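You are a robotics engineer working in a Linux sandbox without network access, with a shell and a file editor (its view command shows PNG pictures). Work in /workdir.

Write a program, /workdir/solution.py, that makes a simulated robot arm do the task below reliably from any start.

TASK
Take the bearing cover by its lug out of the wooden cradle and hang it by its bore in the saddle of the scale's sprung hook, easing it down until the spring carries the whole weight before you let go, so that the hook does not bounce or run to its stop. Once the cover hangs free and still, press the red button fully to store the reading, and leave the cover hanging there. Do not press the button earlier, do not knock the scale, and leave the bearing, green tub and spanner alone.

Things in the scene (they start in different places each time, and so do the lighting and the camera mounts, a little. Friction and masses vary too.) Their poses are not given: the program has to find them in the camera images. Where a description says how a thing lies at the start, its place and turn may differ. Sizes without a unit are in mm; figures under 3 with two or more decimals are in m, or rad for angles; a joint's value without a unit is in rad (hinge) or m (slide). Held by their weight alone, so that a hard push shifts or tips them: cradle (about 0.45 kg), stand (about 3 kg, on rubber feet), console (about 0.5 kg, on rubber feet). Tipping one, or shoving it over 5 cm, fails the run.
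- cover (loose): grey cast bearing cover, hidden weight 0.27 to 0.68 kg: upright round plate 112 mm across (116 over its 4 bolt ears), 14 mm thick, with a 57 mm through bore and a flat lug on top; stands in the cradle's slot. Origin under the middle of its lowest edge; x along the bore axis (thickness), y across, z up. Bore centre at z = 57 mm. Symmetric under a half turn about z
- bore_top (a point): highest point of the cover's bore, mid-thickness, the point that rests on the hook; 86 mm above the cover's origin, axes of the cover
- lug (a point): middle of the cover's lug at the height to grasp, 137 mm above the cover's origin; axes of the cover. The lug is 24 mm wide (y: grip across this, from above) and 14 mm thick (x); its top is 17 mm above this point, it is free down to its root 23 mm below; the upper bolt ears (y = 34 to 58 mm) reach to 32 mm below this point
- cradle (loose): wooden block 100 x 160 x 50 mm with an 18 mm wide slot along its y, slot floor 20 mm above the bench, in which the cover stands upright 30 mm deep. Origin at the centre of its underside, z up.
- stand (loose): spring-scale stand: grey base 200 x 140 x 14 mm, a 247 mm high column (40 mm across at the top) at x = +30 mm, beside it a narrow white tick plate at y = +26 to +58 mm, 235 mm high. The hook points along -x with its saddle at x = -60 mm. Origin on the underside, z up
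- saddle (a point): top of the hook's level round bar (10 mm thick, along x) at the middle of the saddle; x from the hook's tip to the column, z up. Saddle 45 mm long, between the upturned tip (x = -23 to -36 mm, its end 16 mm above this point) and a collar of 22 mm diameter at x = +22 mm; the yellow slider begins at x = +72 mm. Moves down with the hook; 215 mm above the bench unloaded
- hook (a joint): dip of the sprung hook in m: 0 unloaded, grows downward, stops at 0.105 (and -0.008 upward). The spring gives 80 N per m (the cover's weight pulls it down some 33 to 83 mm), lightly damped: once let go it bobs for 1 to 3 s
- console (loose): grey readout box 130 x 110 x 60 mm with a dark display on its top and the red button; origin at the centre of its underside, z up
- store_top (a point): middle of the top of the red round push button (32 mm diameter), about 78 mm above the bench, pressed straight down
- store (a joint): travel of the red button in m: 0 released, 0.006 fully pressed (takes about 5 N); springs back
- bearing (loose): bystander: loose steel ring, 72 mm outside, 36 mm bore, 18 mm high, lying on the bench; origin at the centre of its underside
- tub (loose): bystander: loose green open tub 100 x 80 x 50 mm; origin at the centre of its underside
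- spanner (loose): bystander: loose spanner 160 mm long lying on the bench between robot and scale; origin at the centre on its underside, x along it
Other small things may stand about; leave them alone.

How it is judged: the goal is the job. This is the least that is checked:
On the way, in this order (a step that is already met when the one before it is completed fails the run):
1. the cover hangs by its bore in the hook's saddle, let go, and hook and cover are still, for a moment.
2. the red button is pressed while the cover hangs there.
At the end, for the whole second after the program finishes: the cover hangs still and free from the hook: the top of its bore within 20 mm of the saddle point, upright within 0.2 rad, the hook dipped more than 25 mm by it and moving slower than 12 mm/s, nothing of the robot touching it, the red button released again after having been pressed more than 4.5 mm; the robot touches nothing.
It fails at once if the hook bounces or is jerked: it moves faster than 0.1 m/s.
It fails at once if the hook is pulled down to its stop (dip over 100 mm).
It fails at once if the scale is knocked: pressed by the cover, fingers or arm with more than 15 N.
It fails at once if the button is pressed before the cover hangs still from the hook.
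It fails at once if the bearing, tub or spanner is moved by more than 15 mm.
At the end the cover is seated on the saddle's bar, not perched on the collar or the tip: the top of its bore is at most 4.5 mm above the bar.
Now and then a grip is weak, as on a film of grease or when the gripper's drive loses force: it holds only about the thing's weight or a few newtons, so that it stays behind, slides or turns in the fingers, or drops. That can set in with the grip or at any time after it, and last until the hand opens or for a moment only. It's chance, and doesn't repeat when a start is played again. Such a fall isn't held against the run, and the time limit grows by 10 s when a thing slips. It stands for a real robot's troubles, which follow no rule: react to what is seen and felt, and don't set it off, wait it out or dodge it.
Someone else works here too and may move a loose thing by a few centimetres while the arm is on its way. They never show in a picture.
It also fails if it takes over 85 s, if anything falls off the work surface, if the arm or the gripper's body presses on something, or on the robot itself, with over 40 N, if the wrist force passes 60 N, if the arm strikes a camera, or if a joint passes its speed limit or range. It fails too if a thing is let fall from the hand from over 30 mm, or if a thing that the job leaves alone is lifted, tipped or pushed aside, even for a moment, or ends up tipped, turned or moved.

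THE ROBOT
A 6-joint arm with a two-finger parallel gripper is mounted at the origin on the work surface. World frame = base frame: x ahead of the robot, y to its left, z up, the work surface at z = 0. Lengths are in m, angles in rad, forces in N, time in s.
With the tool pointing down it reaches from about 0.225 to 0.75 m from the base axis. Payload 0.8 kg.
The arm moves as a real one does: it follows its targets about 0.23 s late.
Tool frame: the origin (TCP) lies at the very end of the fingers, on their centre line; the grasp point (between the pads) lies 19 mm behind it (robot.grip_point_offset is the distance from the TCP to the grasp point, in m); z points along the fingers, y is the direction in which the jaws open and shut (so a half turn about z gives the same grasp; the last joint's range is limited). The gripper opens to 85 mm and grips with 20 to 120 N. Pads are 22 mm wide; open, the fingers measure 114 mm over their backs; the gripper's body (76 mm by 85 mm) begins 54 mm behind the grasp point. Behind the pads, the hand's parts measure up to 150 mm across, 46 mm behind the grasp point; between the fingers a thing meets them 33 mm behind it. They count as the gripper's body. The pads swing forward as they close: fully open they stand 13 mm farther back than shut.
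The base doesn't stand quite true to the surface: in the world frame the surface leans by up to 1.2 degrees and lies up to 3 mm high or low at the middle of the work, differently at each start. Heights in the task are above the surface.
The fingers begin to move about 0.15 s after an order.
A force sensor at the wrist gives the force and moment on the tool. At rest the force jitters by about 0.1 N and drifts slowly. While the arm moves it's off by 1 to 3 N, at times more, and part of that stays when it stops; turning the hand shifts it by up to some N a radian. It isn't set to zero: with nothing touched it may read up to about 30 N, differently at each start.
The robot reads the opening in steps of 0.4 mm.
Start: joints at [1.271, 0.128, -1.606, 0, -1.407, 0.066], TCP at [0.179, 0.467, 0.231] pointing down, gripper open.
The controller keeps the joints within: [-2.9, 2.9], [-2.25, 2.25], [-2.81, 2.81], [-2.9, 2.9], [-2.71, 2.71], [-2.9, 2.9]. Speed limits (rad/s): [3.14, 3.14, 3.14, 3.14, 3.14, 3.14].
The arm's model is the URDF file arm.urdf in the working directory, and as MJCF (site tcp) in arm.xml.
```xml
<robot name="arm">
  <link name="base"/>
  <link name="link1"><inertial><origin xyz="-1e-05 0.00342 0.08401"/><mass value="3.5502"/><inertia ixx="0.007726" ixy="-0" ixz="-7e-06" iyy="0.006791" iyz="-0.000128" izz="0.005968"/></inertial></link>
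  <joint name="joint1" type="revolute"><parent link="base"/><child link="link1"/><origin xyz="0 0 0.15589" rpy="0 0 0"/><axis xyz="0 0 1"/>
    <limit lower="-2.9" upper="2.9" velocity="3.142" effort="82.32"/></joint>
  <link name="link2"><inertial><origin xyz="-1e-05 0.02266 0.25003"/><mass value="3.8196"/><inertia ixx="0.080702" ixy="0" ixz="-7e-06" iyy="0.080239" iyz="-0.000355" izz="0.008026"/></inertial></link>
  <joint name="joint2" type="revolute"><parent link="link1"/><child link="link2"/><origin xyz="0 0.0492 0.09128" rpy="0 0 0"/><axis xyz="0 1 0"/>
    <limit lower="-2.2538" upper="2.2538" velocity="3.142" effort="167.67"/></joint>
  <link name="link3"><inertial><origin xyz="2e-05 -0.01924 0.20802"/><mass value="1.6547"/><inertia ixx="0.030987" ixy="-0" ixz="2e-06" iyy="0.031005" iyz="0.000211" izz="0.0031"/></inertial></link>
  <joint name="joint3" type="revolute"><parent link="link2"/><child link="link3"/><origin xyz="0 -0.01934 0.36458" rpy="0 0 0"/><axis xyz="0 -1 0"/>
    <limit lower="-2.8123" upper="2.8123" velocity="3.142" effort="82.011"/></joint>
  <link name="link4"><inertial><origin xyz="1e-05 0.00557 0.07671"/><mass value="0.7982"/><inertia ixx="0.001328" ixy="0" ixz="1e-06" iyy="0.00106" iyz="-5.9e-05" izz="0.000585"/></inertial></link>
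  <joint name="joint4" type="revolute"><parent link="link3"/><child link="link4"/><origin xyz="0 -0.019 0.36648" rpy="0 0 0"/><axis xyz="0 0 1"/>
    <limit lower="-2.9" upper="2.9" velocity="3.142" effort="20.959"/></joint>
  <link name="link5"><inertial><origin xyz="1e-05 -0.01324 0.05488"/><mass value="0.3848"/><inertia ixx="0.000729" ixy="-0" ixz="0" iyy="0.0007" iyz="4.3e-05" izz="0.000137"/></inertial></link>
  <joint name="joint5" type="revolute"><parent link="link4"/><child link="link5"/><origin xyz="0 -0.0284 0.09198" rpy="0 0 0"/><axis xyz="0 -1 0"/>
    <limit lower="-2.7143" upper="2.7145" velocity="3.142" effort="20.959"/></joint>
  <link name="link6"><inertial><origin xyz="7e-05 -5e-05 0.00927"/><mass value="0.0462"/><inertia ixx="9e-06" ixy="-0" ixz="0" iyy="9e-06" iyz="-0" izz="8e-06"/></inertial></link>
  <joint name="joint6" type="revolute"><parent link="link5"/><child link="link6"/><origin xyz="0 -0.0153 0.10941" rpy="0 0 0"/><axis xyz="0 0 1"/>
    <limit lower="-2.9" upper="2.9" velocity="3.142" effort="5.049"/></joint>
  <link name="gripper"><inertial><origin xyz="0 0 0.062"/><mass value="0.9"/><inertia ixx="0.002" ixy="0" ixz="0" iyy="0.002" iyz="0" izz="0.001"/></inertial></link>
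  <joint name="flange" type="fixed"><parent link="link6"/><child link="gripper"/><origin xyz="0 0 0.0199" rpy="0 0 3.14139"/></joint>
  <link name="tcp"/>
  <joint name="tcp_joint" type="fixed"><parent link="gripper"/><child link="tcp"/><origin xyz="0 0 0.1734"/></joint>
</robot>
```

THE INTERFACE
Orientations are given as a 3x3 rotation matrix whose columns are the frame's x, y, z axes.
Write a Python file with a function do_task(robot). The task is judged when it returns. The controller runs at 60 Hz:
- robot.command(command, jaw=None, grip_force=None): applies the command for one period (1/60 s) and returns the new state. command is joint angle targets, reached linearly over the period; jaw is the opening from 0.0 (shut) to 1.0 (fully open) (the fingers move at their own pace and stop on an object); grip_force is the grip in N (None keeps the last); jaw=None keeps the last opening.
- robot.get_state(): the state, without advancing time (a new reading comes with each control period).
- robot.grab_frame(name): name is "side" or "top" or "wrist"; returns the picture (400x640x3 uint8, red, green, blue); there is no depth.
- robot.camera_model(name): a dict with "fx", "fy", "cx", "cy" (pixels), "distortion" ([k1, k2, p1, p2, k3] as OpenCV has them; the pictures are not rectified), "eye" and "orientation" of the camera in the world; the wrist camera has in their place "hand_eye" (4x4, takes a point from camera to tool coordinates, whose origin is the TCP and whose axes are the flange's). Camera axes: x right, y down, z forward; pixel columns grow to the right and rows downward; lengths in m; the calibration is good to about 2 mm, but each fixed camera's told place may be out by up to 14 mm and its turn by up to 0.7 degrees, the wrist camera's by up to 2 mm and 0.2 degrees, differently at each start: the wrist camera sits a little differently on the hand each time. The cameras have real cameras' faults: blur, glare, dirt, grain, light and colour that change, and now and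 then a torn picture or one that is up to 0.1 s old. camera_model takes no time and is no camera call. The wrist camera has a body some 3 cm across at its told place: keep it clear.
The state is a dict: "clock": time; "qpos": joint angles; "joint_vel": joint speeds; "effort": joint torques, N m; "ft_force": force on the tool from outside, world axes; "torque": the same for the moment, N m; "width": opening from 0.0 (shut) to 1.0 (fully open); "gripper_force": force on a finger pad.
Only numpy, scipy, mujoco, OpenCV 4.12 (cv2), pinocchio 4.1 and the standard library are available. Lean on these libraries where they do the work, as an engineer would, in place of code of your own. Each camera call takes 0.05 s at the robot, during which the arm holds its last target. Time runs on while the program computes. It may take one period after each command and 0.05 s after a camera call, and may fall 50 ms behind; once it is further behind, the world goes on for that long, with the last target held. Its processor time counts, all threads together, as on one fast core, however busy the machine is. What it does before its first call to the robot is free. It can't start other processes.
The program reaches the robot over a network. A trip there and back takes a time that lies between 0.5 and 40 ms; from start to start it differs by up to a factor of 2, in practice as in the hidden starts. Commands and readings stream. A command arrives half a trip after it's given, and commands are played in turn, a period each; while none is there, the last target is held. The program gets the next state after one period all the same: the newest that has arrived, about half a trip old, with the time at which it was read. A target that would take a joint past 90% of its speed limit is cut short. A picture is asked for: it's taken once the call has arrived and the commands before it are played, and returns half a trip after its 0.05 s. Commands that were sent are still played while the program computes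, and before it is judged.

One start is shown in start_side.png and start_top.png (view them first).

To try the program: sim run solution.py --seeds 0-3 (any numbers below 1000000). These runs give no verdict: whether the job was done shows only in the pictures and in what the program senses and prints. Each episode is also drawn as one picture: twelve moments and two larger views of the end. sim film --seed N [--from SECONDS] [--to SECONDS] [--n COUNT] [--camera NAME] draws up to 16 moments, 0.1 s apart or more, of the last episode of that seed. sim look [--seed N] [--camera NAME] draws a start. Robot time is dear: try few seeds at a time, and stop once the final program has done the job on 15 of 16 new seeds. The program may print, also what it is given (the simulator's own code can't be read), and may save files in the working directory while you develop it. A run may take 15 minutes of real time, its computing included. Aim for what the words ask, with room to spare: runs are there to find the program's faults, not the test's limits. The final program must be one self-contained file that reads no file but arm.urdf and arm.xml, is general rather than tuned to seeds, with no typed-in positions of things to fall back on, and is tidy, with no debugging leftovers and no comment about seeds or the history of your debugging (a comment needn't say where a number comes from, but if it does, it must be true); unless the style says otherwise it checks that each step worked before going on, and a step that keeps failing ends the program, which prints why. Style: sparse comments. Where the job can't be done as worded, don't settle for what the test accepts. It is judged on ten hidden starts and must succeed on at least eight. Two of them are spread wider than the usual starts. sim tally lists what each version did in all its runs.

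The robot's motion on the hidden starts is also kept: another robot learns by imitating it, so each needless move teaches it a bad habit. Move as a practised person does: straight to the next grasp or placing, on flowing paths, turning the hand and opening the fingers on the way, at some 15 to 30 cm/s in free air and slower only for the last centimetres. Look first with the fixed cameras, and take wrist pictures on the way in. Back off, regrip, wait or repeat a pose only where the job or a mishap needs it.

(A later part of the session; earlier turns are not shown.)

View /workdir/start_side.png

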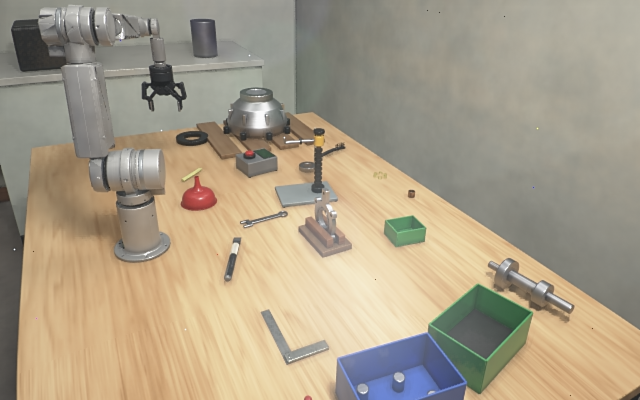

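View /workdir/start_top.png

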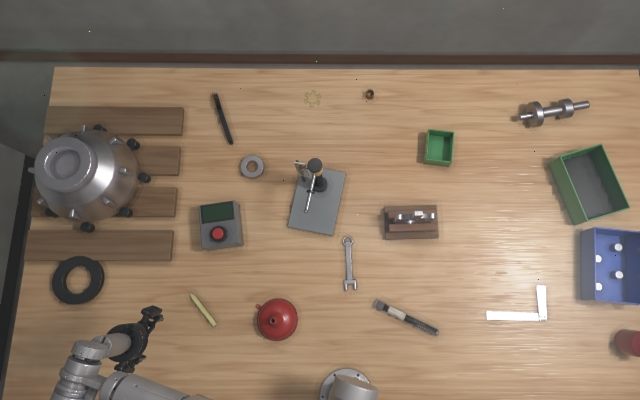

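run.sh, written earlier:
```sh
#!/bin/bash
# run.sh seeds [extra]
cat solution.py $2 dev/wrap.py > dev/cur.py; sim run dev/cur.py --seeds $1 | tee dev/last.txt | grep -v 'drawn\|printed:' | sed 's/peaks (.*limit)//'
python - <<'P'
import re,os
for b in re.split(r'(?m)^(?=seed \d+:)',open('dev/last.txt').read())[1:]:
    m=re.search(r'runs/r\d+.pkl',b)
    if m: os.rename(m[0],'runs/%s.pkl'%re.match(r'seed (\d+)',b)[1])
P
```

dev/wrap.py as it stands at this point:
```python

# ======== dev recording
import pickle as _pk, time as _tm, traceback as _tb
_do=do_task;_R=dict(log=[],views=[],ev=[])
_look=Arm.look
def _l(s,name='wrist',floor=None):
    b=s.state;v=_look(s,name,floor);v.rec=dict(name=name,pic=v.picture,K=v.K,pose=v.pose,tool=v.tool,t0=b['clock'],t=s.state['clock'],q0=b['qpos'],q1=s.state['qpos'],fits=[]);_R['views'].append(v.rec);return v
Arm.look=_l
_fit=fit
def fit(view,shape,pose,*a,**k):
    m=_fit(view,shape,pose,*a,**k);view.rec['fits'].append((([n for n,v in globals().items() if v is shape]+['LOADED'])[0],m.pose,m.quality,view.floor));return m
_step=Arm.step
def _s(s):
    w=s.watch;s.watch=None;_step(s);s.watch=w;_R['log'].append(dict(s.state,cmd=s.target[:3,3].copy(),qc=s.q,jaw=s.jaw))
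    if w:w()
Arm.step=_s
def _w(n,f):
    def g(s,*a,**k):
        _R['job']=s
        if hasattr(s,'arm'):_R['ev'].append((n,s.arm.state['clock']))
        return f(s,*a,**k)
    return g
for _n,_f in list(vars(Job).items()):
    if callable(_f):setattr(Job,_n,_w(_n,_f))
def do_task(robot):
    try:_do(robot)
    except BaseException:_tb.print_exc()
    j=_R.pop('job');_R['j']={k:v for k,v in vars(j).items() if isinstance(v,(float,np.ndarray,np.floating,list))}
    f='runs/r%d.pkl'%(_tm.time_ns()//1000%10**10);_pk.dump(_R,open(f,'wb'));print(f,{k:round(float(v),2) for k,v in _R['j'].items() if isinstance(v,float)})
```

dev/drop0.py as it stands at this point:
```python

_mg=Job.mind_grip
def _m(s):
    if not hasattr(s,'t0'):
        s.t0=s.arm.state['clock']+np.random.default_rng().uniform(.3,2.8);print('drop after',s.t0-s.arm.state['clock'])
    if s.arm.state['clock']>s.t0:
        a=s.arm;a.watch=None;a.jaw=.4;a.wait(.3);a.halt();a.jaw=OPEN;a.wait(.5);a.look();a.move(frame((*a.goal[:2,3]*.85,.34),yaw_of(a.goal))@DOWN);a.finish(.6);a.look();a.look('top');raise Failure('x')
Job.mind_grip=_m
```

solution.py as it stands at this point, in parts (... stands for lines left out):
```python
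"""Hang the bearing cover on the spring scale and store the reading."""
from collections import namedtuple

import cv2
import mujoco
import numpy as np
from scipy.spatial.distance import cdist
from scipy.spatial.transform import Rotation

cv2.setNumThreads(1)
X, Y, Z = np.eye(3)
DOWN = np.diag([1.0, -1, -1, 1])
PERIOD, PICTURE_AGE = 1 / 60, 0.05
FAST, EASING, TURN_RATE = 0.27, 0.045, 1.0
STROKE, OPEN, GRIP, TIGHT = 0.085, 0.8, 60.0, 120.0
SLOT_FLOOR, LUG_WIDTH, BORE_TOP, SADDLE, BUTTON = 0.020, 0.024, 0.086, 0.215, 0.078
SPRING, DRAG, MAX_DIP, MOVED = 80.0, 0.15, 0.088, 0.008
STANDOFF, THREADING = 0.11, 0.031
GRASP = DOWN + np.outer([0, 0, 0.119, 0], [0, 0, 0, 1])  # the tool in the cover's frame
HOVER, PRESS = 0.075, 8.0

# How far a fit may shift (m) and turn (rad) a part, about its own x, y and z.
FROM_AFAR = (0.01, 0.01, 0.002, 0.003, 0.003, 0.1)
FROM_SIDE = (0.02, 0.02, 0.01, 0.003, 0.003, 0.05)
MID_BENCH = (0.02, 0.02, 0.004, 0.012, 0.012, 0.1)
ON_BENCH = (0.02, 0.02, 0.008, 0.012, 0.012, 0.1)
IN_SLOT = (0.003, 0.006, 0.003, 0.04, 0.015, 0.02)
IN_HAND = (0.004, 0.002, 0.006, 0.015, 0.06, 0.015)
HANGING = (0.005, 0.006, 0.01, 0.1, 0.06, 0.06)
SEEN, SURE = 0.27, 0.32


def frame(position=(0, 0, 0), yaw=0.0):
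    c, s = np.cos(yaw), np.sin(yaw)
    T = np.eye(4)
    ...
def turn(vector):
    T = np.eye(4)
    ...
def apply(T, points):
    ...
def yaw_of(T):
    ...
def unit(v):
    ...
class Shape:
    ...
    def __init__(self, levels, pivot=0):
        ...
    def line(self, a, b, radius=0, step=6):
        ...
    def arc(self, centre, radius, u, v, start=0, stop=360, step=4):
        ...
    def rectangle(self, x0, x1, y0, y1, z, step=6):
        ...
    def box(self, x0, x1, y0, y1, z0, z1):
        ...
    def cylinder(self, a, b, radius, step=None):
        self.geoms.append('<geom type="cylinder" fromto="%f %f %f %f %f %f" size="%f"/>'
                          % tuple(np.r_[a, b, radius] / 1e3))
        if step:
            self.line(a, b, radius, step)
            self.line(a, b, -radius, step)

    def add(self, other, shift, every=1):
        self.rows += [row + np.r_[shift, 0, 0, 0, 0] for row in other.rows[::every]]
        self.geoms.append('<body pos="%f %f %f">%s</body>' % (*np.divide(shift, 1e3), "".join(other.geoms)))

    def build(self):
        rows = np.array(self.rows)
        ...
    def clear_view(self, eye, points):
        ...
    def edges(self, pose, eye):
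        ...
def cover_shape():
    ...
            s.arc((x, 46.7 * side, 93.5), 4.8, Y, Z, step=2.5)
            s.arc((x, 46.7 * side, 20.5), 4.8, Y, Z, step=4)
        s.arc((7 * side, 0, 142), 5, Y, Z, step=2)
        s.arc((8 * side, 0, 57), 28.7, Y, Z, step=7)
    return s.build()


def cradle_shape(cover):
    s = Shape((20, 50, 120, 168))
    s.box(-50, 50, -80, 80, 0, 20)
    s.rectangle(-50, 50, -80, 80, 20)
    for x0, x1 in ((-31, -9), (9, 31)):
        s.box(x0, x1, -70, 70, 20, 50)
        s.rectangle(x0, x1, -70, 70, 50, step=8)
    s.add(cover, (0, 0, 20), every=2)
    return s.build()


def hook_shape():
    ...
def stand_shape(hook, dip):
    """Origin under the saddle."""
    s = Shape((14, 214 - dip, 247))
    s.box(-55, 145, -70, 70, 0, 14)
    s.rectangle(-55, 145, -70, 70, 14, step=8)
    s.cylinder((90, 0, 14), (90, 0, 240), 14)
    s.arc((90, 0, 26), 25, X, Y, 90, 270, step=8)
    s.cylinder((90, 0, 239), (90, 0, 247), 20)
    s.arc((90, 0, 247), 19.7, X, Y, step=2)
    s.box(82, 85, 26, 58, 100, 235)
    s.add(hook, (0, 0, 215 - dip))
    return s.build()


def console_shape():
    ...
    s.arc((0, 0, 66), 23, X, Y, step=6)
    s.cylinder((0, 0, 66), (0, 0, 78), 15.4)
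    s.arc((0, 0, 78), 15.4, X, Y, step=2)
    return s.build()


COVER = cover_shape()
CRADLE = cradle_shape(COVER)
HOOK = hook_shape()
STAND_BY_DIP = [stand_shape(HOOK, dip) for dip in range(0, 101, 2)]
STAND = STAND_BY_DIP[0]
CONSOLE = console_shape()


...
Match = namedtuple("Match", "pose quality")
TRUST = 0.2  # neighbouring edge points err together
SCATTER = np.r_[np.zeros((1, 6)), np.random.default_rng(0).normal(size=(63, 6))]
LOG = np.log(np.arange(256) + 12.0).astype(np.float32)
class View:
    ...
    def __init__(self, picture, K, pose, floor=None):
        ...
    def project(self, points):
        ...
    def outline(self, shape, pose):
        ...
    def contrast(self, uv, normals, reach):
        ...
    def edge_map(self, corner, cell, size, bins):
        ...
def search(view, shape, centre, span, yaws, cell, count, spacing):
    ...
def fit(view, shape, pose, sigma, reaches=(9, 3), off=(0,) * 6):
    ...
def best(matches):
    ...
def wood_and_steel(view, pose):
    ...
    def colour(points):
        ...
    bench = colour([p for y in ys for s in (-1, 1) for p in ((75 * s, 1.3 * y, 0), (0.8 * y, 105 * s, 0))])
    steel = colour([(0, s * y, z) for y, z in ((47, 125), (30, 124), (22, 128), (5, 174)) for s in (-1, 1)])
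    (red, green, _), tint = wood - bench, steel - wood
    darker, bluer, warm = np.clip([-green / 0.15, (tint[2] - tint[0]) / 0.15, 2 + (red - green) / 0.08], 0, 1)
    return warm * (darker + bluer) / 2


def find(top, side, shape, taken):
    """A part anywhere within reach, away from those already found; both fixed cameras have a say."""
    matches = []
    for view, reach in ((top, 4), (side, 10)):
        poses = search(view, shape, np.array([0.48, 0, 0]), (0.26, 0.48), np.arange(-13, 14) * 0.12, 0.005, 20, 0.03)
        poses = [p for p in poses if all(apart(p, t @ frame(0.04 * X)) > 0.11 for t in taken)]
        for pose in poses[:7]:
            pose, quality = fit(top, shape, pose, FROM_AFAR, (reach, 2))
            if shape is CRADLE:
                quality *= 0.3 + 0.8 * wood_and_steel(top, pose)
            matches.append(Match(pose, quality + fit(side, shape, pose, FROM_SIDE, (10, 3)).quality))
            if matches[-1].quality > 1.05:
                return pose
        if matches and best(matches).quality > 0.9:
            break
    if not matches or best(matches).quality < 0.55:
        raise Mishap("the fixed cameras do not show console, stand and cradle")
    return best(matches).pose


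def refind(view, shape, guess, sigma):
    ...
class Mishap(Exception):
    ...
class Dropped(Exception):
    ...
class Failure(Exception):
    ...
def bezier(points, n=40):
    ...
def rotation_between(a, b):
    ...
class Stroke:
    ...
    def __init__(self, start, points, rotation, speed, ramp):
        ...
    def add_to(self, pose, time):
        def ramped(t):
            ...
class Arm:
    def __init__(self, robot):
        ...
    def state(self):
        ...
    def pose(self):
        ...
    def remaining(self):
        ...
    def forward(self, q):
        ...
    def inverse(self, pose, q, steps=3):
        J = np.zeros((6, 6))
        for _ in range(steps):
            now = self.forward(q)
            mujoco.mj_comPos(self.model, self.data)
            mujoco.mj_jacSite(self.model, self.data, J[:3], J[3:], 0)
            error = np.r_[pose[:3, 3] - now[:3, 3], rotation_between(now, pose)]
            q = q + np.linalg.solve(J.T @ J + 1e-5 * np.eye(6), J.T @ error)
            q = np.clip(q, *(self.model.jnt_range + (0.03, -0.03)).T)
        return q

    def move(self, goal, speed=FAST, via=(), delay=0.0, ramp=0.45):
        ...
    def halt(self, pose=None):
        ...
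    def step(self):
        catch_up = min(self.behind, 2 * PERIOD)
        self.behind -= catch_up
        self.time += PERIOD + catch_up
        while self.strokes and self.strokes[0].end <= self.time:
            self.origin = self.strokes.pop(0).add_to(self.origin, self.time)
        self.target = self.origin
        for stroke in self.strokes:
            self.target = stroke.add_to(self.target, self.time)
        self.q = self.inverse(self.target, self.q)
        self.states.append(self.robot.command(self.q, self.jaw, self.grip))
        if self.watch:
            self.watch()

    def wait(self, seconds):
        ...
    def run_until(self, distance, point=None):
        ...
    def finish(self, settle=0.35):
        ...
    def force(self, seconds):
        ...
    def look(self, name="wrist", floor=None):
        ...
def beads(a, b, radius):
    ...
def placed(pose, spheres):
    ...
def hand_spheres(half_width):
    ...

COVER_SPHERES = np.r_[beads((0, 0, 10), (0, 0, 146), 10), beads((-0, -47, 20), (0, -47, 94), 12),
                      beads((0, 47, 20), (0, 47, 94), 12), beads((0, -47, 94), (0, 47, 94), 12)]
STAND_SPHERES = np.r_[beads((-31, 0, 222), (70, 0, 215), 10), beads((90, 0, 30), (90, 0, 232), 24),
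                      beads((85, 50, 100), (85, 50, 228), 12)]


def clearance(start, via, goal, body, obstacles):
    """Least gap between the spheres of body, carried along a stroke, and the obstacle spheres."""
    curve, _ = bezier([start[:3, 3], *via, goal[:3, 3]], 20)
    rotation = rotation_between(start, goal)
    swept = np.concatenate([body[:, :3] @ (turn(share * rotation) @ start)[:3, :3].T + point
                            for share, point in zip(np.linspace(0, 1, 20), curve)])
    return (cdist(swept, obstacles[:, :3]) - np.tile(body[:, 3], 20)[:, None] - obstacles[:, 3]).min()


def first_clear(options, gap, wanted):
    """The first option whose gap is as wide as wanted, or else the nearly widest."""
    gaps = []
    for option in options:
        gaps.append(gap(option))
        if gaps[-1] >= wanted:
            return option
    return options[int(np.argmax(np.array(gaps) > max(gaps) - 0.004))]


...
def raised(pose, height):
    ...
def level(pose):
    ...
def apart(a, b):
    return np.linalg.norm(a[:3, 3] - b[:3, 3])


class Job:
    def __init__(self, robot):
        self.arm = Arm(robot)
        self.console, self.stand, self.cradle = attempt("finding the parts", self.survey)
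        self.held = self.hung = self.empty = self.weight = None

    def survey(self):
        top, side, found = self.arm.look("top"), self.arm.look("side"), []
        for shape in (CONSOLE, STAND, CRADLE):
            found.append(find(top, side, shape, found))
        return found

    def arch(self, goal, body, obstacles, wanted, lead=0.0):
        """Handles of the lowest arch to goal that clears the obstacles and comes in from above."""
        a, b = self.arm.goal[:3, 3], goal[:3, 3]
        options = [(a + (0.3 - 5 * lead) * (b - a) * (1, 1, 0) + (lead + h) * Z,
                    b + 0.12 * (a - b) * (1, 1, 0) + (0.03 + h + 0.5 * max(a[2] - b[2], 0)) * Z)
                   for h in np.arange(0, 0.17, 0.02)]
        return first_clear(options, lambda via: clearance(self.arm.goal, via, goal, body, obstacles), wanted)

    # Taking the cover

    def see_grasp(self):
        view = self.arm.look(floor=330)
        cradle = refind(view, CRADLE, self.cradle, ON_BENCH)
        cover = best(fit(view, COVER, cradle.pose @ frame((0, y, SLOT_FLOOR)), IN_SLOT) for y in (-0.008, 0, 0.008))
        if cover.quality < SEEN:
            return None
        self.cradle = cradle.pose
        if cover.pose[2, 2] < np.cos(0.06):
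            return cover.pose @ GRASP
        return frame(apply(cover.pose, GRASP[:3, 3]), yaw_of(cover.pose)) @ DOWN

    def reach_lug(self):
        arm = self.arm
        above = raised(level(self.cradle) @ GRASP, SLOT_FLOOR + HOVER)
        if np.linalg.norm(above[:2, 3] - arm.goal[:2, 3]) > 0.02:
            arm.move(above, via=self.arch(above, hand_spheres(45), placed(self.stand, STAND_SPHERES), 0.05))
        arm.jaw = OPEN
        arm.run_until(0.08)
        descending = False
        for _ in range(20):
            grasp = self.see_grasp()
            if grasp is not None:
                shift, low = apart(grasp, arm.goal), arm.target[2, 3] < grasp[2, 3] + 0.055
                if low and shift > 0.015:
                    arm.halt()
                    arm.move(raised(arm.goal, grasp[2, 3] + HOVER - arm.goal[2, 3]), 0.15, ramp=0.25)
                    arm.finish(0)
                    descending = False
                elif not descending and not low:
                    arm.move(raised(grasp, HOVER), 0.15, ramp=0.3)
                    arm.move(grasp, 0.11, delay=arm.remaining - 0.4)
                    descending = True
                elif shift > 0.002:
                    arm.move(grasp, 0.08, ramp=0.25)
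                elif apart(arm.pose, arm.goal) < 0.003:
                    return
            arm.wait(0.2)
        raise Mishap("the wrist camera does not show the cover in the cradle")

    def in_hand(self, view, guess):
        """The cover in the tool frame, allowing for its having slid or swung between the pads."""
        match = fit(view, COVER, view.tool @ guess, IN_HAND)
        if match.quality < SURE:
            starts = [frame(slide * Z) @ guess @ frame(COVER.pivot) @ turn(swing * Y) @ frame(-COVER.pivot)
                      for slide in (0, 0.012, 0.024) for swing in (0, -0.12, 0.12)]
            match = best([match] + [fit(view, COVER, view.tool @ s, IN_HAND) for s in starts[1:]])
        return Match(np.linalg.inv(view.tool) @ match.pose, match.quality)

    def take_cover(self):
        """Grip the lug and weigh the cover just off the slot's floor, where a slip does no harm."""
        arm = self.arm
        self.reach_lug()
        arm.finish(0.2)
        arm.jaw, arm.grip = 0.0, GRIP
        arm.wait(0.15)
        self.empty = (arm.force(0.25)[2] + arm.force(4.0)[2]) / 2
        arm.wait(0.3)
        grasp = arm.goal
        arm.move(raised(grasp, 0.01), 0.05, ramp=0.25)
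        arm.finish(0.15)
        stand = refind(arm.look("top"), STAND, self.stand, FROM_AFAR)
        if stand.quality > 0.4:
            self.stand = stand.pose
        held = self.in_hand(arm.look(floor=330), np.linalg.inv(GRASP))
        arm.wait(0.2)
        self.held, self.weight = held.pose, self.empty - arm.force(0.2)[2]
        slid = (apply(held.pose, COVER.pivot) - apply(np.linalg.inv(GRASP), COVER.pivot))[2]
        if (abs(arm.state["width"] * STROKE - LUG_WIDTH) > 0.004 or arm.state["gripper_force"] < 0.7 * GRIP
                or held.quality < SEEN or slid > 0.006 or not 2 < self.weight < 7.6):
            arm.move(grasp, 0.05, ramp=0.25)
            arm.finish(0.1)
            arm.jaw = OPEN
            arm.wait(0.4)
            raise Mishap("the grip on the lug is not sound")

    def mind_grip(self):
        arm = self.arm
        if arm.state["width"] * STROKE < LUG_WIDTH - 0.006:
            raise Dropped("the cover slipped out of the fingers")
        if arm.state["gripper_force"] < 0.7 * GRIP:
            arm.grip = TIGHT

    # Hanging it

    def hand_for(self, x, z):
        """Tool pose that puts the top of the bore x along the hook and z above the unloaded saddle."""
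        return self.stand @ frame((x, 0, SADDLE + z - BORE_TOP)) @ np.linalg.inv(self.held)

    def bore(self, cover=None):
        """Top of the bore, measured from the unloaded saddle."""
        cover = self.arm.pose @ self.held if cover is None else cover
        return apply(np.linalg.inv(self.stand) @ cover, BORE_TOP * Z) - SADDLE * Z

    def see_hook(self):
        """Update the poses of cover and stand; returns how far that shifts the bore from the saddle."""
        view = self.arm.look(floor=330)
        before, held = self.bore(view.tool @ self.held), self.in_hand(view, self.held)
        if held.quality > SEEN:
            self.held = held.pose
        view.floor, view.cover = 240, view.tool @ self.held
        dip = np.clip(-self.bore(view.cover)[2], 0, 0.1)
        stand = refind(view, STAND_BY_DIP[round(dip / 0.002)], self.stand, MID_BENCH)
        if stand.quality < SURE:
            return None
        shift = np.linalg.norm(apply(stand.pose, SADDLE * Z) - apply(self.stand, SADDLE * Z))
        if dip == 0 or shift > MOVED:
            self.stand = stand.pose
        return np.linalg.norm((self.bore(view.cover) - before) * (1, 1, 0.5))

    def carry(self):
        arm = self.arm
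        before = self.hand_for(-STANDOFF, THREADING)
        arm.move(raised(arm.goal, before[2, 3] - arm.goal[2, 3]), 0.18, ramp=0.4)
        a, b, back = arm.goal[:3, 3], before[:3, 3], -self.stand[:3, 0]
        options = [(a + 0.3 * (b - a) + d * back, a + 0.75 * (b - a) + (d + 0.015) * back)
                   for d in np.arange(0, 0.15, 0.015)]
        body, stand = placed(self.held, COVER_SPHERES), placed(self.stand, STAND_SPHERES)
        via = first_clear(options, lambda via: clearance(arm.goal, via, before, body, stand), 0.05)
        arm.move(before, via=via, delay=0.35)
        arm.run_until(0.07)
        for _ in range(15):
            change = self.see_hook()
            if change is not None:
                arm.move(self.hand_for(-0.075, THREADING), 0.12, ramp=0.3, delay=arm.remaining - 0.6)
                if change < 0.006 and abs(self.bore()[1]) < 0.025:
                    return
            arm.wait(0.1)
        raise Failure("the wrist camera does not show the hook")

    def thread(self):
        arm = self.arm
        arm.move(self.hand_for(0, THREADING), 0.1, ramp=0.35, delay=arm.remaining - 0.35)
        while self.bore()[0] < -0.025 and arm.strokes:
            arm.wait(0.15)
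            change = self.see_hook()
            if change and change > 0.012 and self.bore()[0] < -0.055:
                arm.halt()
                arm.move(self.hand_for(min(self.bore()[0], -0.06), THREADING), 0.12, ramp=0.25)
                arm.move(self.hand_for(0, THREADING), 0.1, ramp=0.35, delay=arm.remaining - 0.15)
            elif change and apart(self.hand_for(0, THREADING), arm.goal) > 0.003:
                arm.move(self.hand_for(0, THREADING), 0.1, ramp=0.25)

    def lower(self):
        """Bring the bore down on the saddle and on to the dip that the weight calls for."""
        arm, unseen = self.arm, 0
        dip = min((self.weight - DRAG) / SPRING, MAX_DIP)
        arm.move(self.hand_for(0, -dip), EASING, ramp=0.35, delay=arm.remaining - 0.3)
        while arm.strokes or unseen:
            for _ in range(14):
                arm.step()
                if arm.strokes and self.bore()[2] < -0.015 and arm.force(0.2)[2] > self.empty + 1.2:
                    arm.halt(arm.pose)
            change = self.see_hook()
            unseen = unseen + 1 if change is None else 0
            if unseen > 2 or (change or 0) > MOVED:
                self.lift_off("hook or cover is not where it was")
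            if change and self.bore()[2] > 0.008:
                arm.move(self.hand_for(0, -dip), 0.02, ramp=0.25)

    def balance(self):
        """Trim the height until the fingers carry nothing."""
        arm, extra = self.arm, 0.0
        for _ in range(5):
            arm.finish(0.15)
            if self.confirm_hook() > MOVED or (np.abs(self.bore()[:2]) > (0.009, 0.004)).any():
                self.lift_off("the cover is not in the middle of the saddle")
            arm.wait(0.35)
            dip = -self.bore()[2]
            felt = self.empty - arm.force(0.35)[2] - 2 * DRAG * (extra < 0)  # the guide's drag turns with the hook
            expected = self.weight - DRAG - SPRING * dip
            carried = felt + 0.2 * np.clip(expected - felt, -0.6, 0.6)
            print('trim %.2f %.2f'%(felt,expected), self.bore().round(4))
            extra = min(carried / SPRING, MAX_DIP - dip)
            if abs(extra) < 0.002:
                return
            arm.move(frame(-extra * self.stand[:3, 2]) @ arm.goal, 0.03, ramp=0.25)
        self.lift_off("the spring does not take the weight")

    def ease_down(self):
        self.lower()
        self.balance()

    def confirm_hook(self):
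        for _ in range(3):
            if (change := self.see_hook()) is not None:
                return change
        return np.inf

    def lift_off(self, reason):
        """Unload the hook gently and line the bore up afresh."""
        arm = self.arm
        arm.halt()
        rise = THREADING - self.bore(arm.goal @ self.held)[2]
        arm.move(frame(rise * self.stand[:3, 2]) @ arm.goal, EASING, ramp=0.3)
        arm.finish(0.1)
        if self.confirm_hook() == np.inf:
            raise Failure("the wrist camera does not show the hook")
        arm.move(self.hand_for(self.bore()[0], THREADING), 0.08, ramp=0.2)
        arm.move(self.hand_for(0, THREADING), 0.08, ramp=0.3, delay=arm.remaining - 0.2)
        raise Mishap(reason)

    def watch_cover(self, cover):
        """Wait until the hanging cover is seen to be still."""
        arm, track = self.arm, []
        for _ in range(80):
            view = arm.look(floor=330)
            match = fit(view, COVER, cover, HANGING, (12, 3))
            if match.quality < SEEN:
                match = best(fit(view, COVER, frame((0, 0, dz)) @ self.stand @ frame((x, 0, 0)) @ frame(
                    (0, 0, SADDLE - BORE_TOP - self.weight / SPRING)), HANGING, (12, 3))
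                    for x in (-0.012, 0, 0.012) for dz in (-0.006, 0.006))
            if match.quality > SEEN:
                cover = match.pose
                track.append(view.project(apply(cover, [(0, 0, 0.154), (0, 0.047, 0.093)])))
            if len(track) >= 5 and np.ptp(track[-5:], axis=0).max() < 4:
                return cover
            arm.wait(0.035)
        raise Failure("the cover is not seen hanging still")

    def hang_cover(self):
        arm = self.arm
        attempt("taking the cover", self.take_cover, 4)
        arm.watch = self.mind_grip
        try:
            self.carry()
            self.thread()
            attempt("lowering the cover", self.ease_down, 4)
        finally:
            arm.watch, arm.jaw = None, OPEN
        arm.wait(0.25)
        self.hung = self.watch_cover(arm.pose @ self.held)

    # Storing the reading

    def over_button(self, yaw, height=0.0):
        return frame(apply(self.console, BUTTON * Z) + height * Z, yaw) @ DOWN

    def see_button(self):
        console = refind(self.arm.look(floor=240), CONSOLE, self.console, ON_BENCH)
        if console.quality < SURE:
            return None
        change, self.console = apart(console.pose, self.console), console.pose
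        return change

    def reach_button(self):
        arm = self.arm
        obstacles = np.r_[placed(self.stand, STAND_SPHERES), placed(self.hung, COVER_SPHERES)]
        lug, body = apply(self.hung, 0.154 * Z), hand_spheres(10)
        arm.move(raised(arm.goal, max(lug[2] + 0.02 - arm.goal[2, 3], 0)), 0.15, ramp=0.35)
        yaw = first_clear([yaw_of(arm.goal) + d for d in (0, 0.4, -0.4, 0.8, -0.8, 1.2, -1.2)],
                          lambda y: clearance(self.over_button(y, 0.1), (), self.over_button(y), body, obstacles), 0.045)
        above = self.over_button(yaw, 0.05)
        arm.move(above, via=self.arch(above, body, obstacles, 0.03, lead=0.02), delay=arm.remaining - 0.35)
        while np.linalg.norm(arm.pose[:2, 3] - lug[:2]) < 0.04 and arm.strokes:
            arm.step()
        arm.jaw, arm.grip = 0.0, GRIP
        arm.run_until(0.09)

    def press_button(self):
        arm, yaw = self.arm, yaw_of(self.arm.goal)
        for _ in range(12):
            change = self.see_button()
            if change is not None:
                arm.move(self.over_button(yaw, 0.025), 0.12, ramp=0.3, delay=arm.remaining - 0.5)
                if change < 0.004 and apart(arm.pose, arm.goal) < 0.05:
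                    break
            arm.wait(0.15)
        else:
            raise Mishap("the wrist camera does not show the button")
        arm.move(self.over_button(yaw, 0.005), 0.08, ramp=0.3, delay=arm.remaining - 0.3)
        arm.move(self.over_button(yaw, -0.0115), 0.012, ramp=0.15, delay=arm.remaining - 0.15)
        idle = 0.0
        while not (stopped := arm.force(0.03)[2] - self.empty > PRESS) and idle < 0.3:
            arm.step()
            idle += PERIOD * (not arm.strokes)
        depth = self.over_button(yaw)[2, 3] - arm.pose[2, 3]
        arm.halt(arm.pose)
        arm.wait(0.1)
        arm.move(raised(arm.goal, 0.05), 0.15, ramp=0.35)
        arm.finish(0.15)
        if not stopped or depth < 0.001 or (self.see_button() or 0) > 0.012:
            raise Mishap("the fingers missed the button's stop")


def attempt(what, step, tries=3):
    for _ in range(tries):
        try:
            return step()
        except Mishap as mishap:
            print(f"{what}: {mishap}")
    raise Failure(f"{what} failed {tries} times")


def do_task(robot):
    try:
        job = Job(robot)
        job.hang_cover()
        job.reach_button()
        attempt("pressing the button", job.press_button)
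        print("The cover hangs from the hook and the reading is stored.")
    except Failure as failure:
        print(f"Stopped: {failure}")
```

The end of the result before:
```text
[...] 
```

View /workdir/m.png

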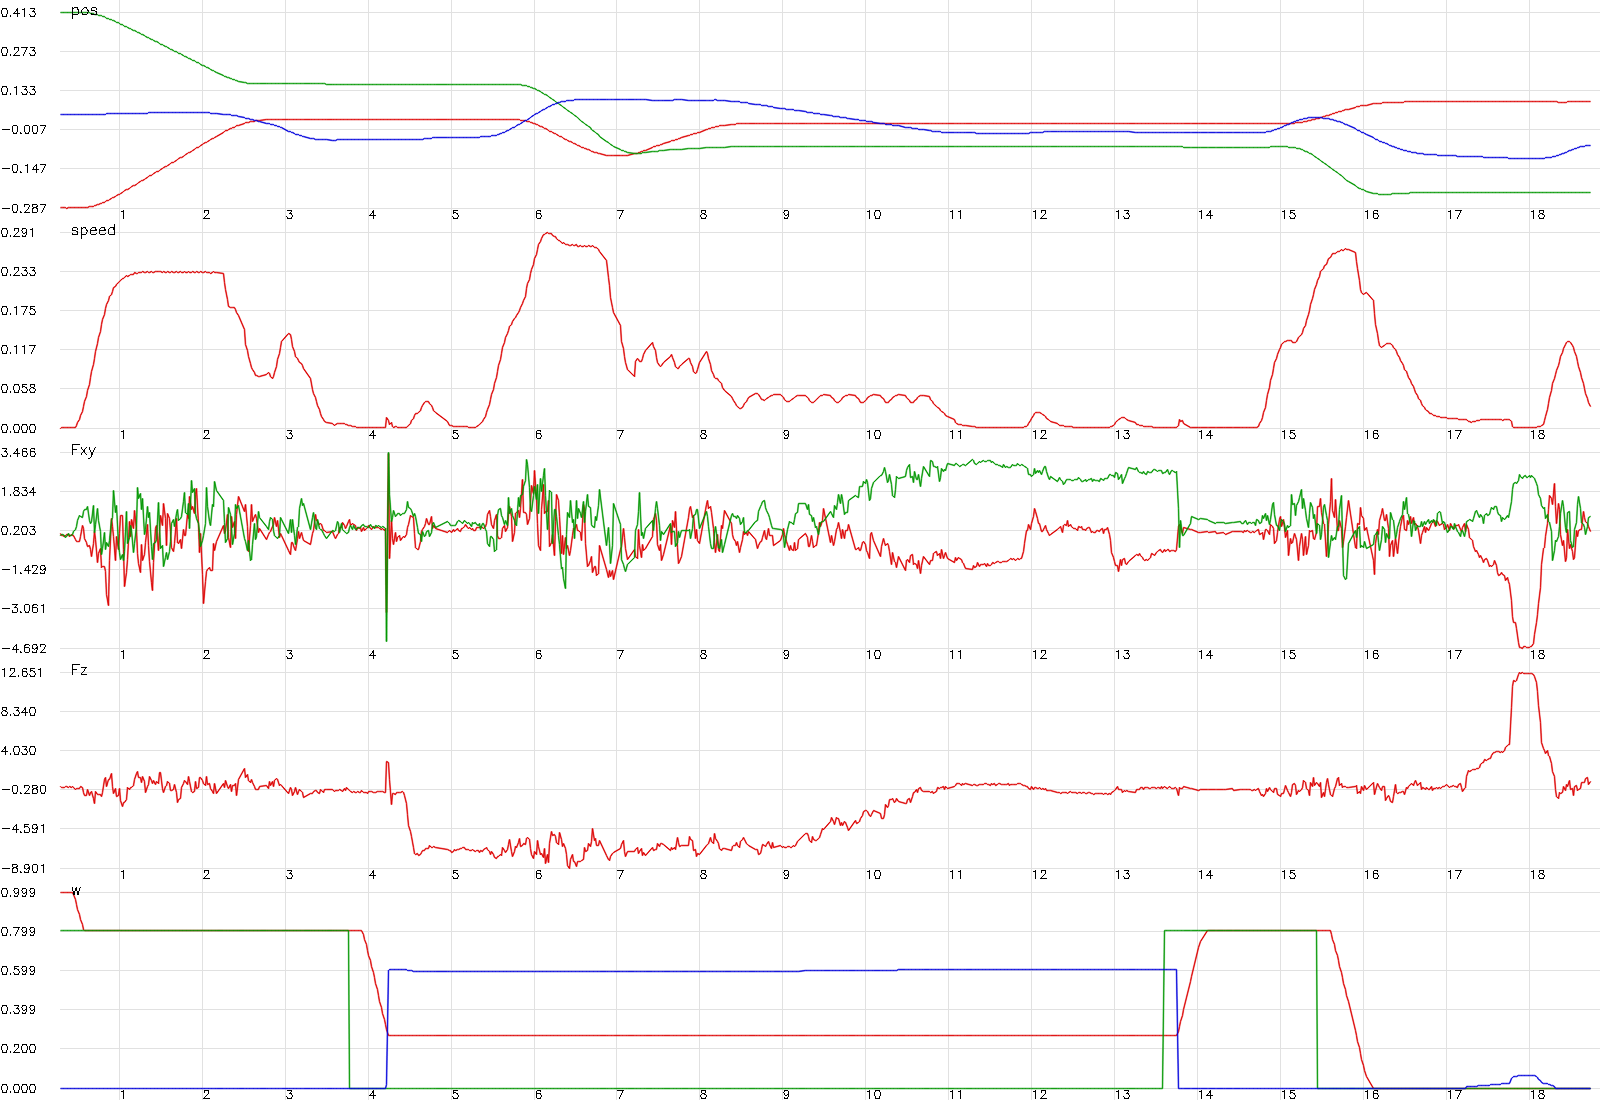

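```bash
cd /workdir; python - <<'E'
s=open('solution.py').read()
def rep(a,b,n=1):
    global s
    assert s.count(a)>=1,a
    s=s.replace(a,b)
# shapes
a=s.index('    def add(self');b=s.index('    def build')
s=s[:a]+'''    def add(self, other, pose, every=1):
        self.rows += [np.r_[apply(pose, row[:3] / 1e3) * 1e3, pose[:3, :3] @ row[3:6], row[6]]
                      for row in other.rows[::every]]
        self.geoms.append('<body pos="%f %f %f" xyaxes="%f %f %f %f %f %f">%s</body>'
                          % (*pose[:3, 3], *pose[:3, 0], *pose[:3, 1], "".join(other.geoms)))
        return self

'''+s[b:]
rep('def cradle_shape(cover):\n    s = Shape((20, 50, 120, 168))','def cradle_shape():\n    s = Shape((20, 50))')
rep('    s.add(cover, (0, 0, 20), every=2)\n','')
rep('s.add(hook, (0, 0, 215 - dip))','s.add(hook, frame((SADDLE - dip / 1e3) * Z))')
rep('CRADLE = cradle_shape(COVER)','''FLAT = np.array([[0, 0, 1, -0.057], [0, -1, 0, 0], [1, 0, 0, 0.007], [0, 0, 0, 1]])  # lying, lug along +x
FLAT_COVER = Shape((13,)).add(COVER, FLAT).build()
EMPTY_CRADLE = cradle_shape()
CRADLE = Shape((20, 50, 120, 168)).add(EMPTY_CRADLE, frame()).add(COVER, frame(SLOT_FLOOR * Z), every=2).build()''')
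rep('def find(top, side, shape, taken):','def find(top, side, shape, taken=(), turns=13):')
rep('np.arange(-13, 14) * 0.12','np.arange(-turns, turns + 1) * 0.12')
rep('(0.26, 0.48)','(0.28, 0.48)')
rep('"the fixed cameras do not show console, stand and cradle"','"the fixed cameras do not show it"')
rep('MID_BENCH = ','FALLEN = (0.02, 0.02, 0.01, 0.06, 0.06, 0.1)\nMID_BENCH = ')
rep('IN_HAND = (0.004, 0.002, 0.006,','IN_HAND = (0.002, 0.002, 0.004,')
# arm
rep('''        self.q = self.inverse(self.target, self.q)
        self.states.append(self.robot.command(self.q, self.jaw, self.grip))
        if self.watch:
            self.watch()
''','''        self.send(self.inverse(self.target, self.q))

    def send(self, q):
        self.q = q
        self.states.append(self.robot.command(q, self.jaw, self.grip))
        if self.watch:
            self.watch()

    def solve(self, pose):
        """Elbow-up joint angles for a pose, or None."""
        wrist = apply(pose, -0.3 * Z)
        for q4, q5, q6 in [(0, -1.3, 0), (0, -1.3, 2), (0, -1.3, -2), (0, 0.5, 0), (1, -0.5, -1), (-1, -0.5, 1)]:
            q = self.inverse(pose, np.array([np.arctan2(wrist[1], wrist[0]), 0.2, -1.7, q4, q5, q6]), 25)
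            if self.reaches(q, pose) and np.hypot(*wrist[:2]) > 0.21 and q[2] < -0.25 and abs(q[3]) < 2.2:
                return q
        return None

    def reaches(self, q, pose):
        now = self.forward(q)
        return apart(now, pose) < 0.001 and np.linalg.norm(rotation_between(now, pose)) < 0.01

    def swing(self, handles):
        """Run through a Bezier curve in joint space, for large changes of posture."""
        curve, length = bezier([self.q, *handles], 200)
        travel = np.linalg.norm(np.diff([self.forward(q)[:3, 3] for q in curve[::10]], axis=0), axis=1).sum()
        for t in np.linspace(0, 1, round((0.6 + max(length / 1.2, travel / 0.2)) / PERIOD)):
            self.send(np.array([np.interp(t * t * (3 - 2 * t), np.linspace(0, 1, 200), c) for c in curve.T]))
        self.halt(self.forward(self.q))
''')
rep('''            q = q + np.linalg.solve(J.T @ J + 1e-5 * np.eye(6), J.T @ error)
''','''            change = np.linalg.solve(J.T @ J + 1e-5 * np.eye(6), J.T @ error)
            q = q + change / max(1, np.abs(change).max() / 0.4)
''')
rep('''def clearance(start''','''CONSOLE_SPHERES = np.r_[beads((0, -22, 35), (58, -22, 35), 42), beads((0, 22, 35), (58, 22, 35), 42)]
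CRADLE_SPHERES = np.r_[beads((-20, -55, 22), (-20, 55, 22), 30), beads((20, -55, 22), (20, 55, 22), 30)]


def gap(poses, body, obstacles):
    """Least distance between the spheres of body, at each of poses, and the obstacle spheres."""
    swept = np.concatenate([placed(pose, body) for pose in poses])
    return (cdist(swept[:, :3], obstacles[:, :3]) - swept[:, 3:] - obstacles[:, 3]).min()


def clearance(start''')
rep("12)]\n\n\nCONSOLE_SPH","12)]\nCONSOLE_SPH")
a=s.index('    """Least gap between');b=s.index('def first_clear')
s=s[:a]+'''    curve, _ = bezier([start[:3, 3], *via, goal[:3, 3]], 20)
    rotation, attitude = rotation_between(start, goal), frame(-start[:3, 3]) @ start
    return gap([frame(p) @ turn(i / 19 * rotation) @ attitude for i, p in enumerate(curve)], body, obstacles)


'''+s[b:]
rep("def first_clear(options, gap, wanted):","def first_clear(options, room, wanted):");rep("gaps.append(gap(option))","gaps.append(room(option))")
# anchored in-hand
rep('''self.in_hand(view, self.held)
        if held.quality > SEEN:
            self.held = held.pose
''','''self.in_hand(view, self.gripped)
        if held.quality > SEEN:
            self.held = held.pose
            if apart(self.held, self.gripped) > 0.006:
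                self.gripped = self.held
''')
rep("        self.held, self.weight = held.pose, self.empty - arm.force(0.2)[2]","        self.gripped = self.held = held.pose\n        self.weight = self.empty - arm.force(0.2)[2]")
rep("self.held = self.hung = self.empty","self.gripped = self.held = self.hung = self.empty")
rep('attempt("finding the parts", self.survey)','attempt("finding console, stand and cradle", self.survey)')
a=s.index('    def watch_cover');b=s.index('    # Storing the reading')
s=s[:a]+'''    def watch_cover(self, cover):
        """Wait until the cover is seen to hang still; None if it is not on the hook."""
        arm, track, unseen = self.arm, [], 0
        resting = self.stand @ frame((SADDLE - BORE_TOP - self.weight / SPRING) * Z)
        for _ in range(100):
            view = arm.look(floor=330)
            match = fit(view, COVER, cover, HANGING, (12, 3))
            if match.quality < SURE:
                match = best([match] + [fit(view, COVER, resting @ frame((x, 0, z)), HANGING, (12, 3))
                                        for x in (-0.012, 0, 0.012) for z in (-0.006, 0.006)])
            if match.quality > SEEN:
                cover = match.pose
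                track.append(view.project(apply(cover, [(0, 0, 0.154), (0, 0.047, 0.093)])))
            elif (unseen := unseen + 1) > 25:
                return None
            if len(track) >= 5 and np.ptp(track[-5:], axis=0).max() < 4:
                if np.linalg.norm(self.bore(cover)[:2]) > 0.019 or cover[2, 2] < np.cos(0.2):
                    raise Failure("the cover hangs outside the saddle")
                return cover
            arm.wait(0.035)
        raise Failure("the cover does not come to rest")

    def hang_cover(self):
        arm = self.arm
        if self.held is not None:
            self.retrieve()
        attempt("taking the cover", self.take_cover, 4)
        arm.watch = self.mind_grip
        try:
            self.carry()
            self.thread()
            attempt("lowering the cover", self.ease_down, 4)
        except Dropped:
            print("the cover slipped out of the fingers")
            arm.halt(arm.pose)
        arm.watch, arm.jaw = None, OPEN
        arm.wait(0.25)
        if np.linalg.norm(self.bore()[:2]) < 0.05:
            self.hung = self.watch_cover(arm.pose @ self.held)
        if self.hung is None:
            raise Mishap("the cover is not on the hook")

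    # Retrieving a fallen cover

    def obstacles(self):
        return np.r_[placed(self.stand, STAND_SPHERES), placed(self.console, CONSOLE_SPHERES),
                     placed(self.cradle, CRADLE_SPHERES)]

    def travel(self, pose, body, obstacles):
        """Swing to pose, leaning the shoulder back as far as it takes to pass over things."""
        arm, q = self.arm, self.arm.solve(pose)
        if q is None:
            raise Failure("the fallen cover is out of reach")
        options = [[(arm.q + q) / 2 + lean * np.array([0, -1, 0.3, 0, 0, 0]), q] for lean in np.arange(0, 1.3, 0.2)]

        def room(handles):
            poses = [arm.forward(q) for q in bezier([arm.q, *handles], 24)[0]]
            return min(gap(poses, body, obstacles), min(placed(p, body)[:, 2].min() for p in poses[5:-5]) - 0.06)

        arm.swing(first_clear(options, room, 0.03))

    def inspect(self, shape, guess, sigma):
        """Measure a low part with the wrist camera from above."""
        radius = np.linalg.norm(guess[:2, 3])
        bearing = np.arctan2(guess[1, 3], guess[0, 3])
        self.travel(frame((*guess[:2, 3] * np.clip(radius, 0.3, 0.68) / radius, 0.29), bearing) @ DOWN,
                    hand_spheres(45), self.obstacles())
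        self.arm.wait(0.5)
        match = best(refind(self.arm.look(floor=250), shape, guess, sigma) for _ in range(2))
        if match.quality < SURE:
            raise Failure("the fallen cover or the cradle is not seen from close by")
        return match.pose

    def plan_pickup(self, lying):
        """A leaning grasp on the lying cover's lug from which it can be stood in the slot."""
        arm = self.arm
        for lean, skew, side in product((0.5, 0.75, 0.25, 0), (0, 0.15, -0.15, 0.3, -0.3), (np.pi, 0)):
            tool = frame((0.074, 0, 0.003 + 0.011 * np.sin(lean))) @ turn(lean * Y) @ DOWN
            grasp = lying @ frame(tool[:3, 3], skew) @ frame(-tool[:3, 3]) @ tool
            held = np.linalg.inv(tool) @ FLAT
            seated = self.cradle @ frame(SLOT_FLOOR * Z, side) @ np.linalg.inv(held)
            if (gap([raised(grasp, h) for h in (0, 0.04, 0.08, 0.12)], hand_spheres(26), self.obstacles()) > 0.003
                    and gap([seated], hand_spheres(26), placed(self.stand, STAND_SPHERES)) > 0.01
                    and self.can_descend(grasp, 0.12) and self.can_descend(seated, 0.07)):
                return grasp, held, seated
        raise Failure("the cover lies where it can't be picked up")

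    def can_descend(self, pose, height):
        top = self.arm.solve(raised(pose, height))
        if top is None:
            return False
        q = self.arm.inverse(pose, top, 8)
        return self.arm.reaches(q, pose) and np.abs(q - top).max() < 0.6

    def feel_down(self, pose, force):
        """Creep down to pose unless something pushes back first; returns the height left."""
        arm = self.arm
        arm.finish(0.3)
        free = arm.force(0.15)[2]
        arm.move(pose, 0.025, ramp=0.2)
        while arm.strokes and arm.force(0.05)[2] - free < force:
            arm.step()
        if arm.strokes:
            arm.halt(arm.pose)
        arm.wait(0.3)
        return arm.pose[2, 3] - pose[2, 3]

    def retrieve(self):
        """Get the cover back into the cradle, unless that is where it fell."""
        arm = self.arm
        self.held = None
        if np.linalg.norm(arm.goal[:2, 3] - self.cradle[:2, 3]) < 0.04:
            arm.move(raised(arm.goal, max(0.215 - arm.goal[2, 3], 0)), 0.15)
            arm.finish()
            first, second = self.see_grasp(), self.see_grasp()
            if first is not None and second is not None and apart(first, second) < 0.003:
                return
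        arm.move(raised(arm.goal, max(0.29 - arm.goal[2, 3], 0)), 0.2)
        arm.finish(0)
        self.travel(arm.forward(arm.states[0]["qpos"]), hand_spheres(45), self.obstacles())
        lying = attempt("finding the fallen cover", lambda: find(arm.look("top"), arm.look("side"), FLAT_COVER, turns=26))
        self.cradle = self.inspect(EMPTY_CRADLE, self.cradle, ON_BENCH)
        grasp, held, seated = self.plan_pickup(self.inspect(FLAT_COVER, lying, FALLEN))

        arm.jaw, body = 0.55, hand_spheres(26)
        self.travel(raised(grasp, 0.12), body, self.obstacles())
        arm.move(raised(grasp, 0.015), 0.12)
        self.feel_down(grasp, 5)
        arm.jaw, arm.grip = 0.0, TIGHT
        arm.wait(0.6)
        arm.move(raised(grasp, 0.12), 0.1)
        arm.finish(0)
        self.travel(raised(seated, 0.07), np.r_[body, placed(held, COVER_SPHERES)], self.obstacles())
        if abs(arm.state["width"] * STROKE - LUG_WIDTH) > 0.004:
            raise Failure("the fallen cover could not be picked up")
        for shift in (0, 0.003, -0.003, 0.006, -0.006, 0.009, -0.009):
            target = frame(shift * self.cradle[:3, 0]) @ seated
            arm.move(raised(target, 0.038), 0.08, ramp=0.25)
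            if self.feel_down(raised(target, -0.003), 10) < 0.015:
                break
        else:
            raise Failure("the fallen cover does not go back into the slot")
        arm.jaw = OPEN
        arm.wait(0.5)
        arm.move(raised(arm.goal @ frame(-0.03 * Z), 0.06), 0.12)
        arm.finish(0)
        standing = placed(self.cradle @ frame(SLOT_FLOOR * Z), COVER_SPHERES)
        self.travel(raised(level(self.cradle) @ GRASP, SLOT_FLOOR + HOVER + 0.02), hand_spheres(45),
                    np.r_[self.obstacles(), standing])

'''+s[b:]
rep('raise Dropped("the cover slipped out of the fingers")','raise Dropped')
rep("        job.hang_cover()\n",'        attempt("hanging the cover", job.hang_cover)\n')
rep("from collections import namedtuple\n","from collections import namedtuple\nfrom itertools import product\n")
open('solution.py','w').write(s)
s=open('dev/wrap.py').read()
a=s.index('_step=Arm.step');b=s.index('def _w(')
s=s[:a]+'''_send=Arm.send
def _s(s,q):
    w=s.watch;s.watch=None;_send(s,q);s.watch=w;_R['log'].append(dict(s.state,cmd=s.target[:3,3].copy(),qc=s.q,jaw=s.jaw))
    if w:w()
Arm.send=_s
'''+s[b:]
open('dev/wrap.py','w').write(s)
E
sed -i "s/'see_hook',/'see_hook','obstacles','can_descend',/" dev/show.py
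cat > dev/drop1.py <<'E'

_mg=Job.mind_grip
def _m(s):
    if not hasattr(s,'t0'):
        s.t0=s.arm.state['clock']+np.random.default_rng(int(abs(s.stand[0,3])*20)+int(abs(s.cradle[1,3])*20)*30).uniform(.2,2.2);print('drop after',s.t0-s.arm.state['clock'])
    if s.arm.state['clock']>s.t0+.3:
        s.t0=1e9;raise Dropped
    if s.arm.state['clock']>s.t0: s.arm.jaw=.4
    else:_mg(s)
Job.mind_grip=_m
E
dev/run.sh 12-15 dev/drop1.py | grep -v 'runs/'
```

```text
seed 12: ran (31.22 s, 0.66 s of it while the program computed)
  : {'wrist_N': 11.21, 'joint_speed': 0.21}
    drop after 0.34343561536263945
    the cover slipped out of the fingers
    hanging the cover: the cover is not on the hook
    trim -0.57 -0.18 [ 0.001  -0.0003 -0.0406]
    trim -0.49 0.17 [ 0.0008 -0.0006 -0.0362]
    trim 0.10 0.53 [ 0.0009 -0.0007 -0.0317]
    trim 0.13 0.41 [ 0.0011 -0.0005 -0.0332]
    trim -0.31 0.33 [ 0.001  -0.0002 -0.0341]
    lowering the cover: the spring does not take the weight
    trim -0.11 -0.02 [-0.0001 -0.0001 -0.0385]
    The cover hangs from the hook and the reading is stored.
seed 13: ran (50.41 s, 0.7 s of it while the program computed)
  : {'wrist_N': 33.12, 'joint_speed': 0.29}
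    taking the cover: the grip on the lug is not sound
    drop after 1.5761863425136768
    the cover slipped out of the fingers
    hanging the cover: the cover is not on the hook
    trim -0.37 -0.06 [ 0.0005 -0.     -0.0325]
    trim -0.06 0.23 [ 0.0004  0.     -0.0289]
    The cover hangs from the hook and the reading is stored.
seed 14: stopped at 31.56 s: the program stopped with an error, or used up its computing time (31.56 s, 1.25 s of it while the program computed)
  : {'wrist_N': 3.44, 'joint_speed': 0.24}
    Traceback (most recent call last):
      File "/workdir/dev/cur.py", line 1114, in do_task
    OSError: [Errno 27] File too large
    drop after 0.5199822900086071
    the cover slipped out of the fingers
    hanging the cover: the cover is not on the hook
    taking the cover: the wrist camera does not show the cover in the cradle
    taking the cover: the wrist camera does not show the cover in the cradle
    taking the cover: the wrist camera does not show the cover in the cradle
    taking the cover: the wrist camera does not show the cover in the cradle
    Stopped: taking the cover failed 4 times
seed 15: ran (60.35 s, 0.43 s of it while the program computed)
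  : {'wrist_N': 26.9, 'joint_speed': 0.27}
    drop after 1.3091998415354213
    the cover slipped out of the fingers
    hanging the cover: the cover is not on the hook
    trim 0.27 0.05 [ 0.0001  0.0004 -0.0735]
    trim -0.04 -0.17 [ 0.0001  0.0001 -0.0764]
    The cover hangs from the hook and the reading is stored.
4 run
```

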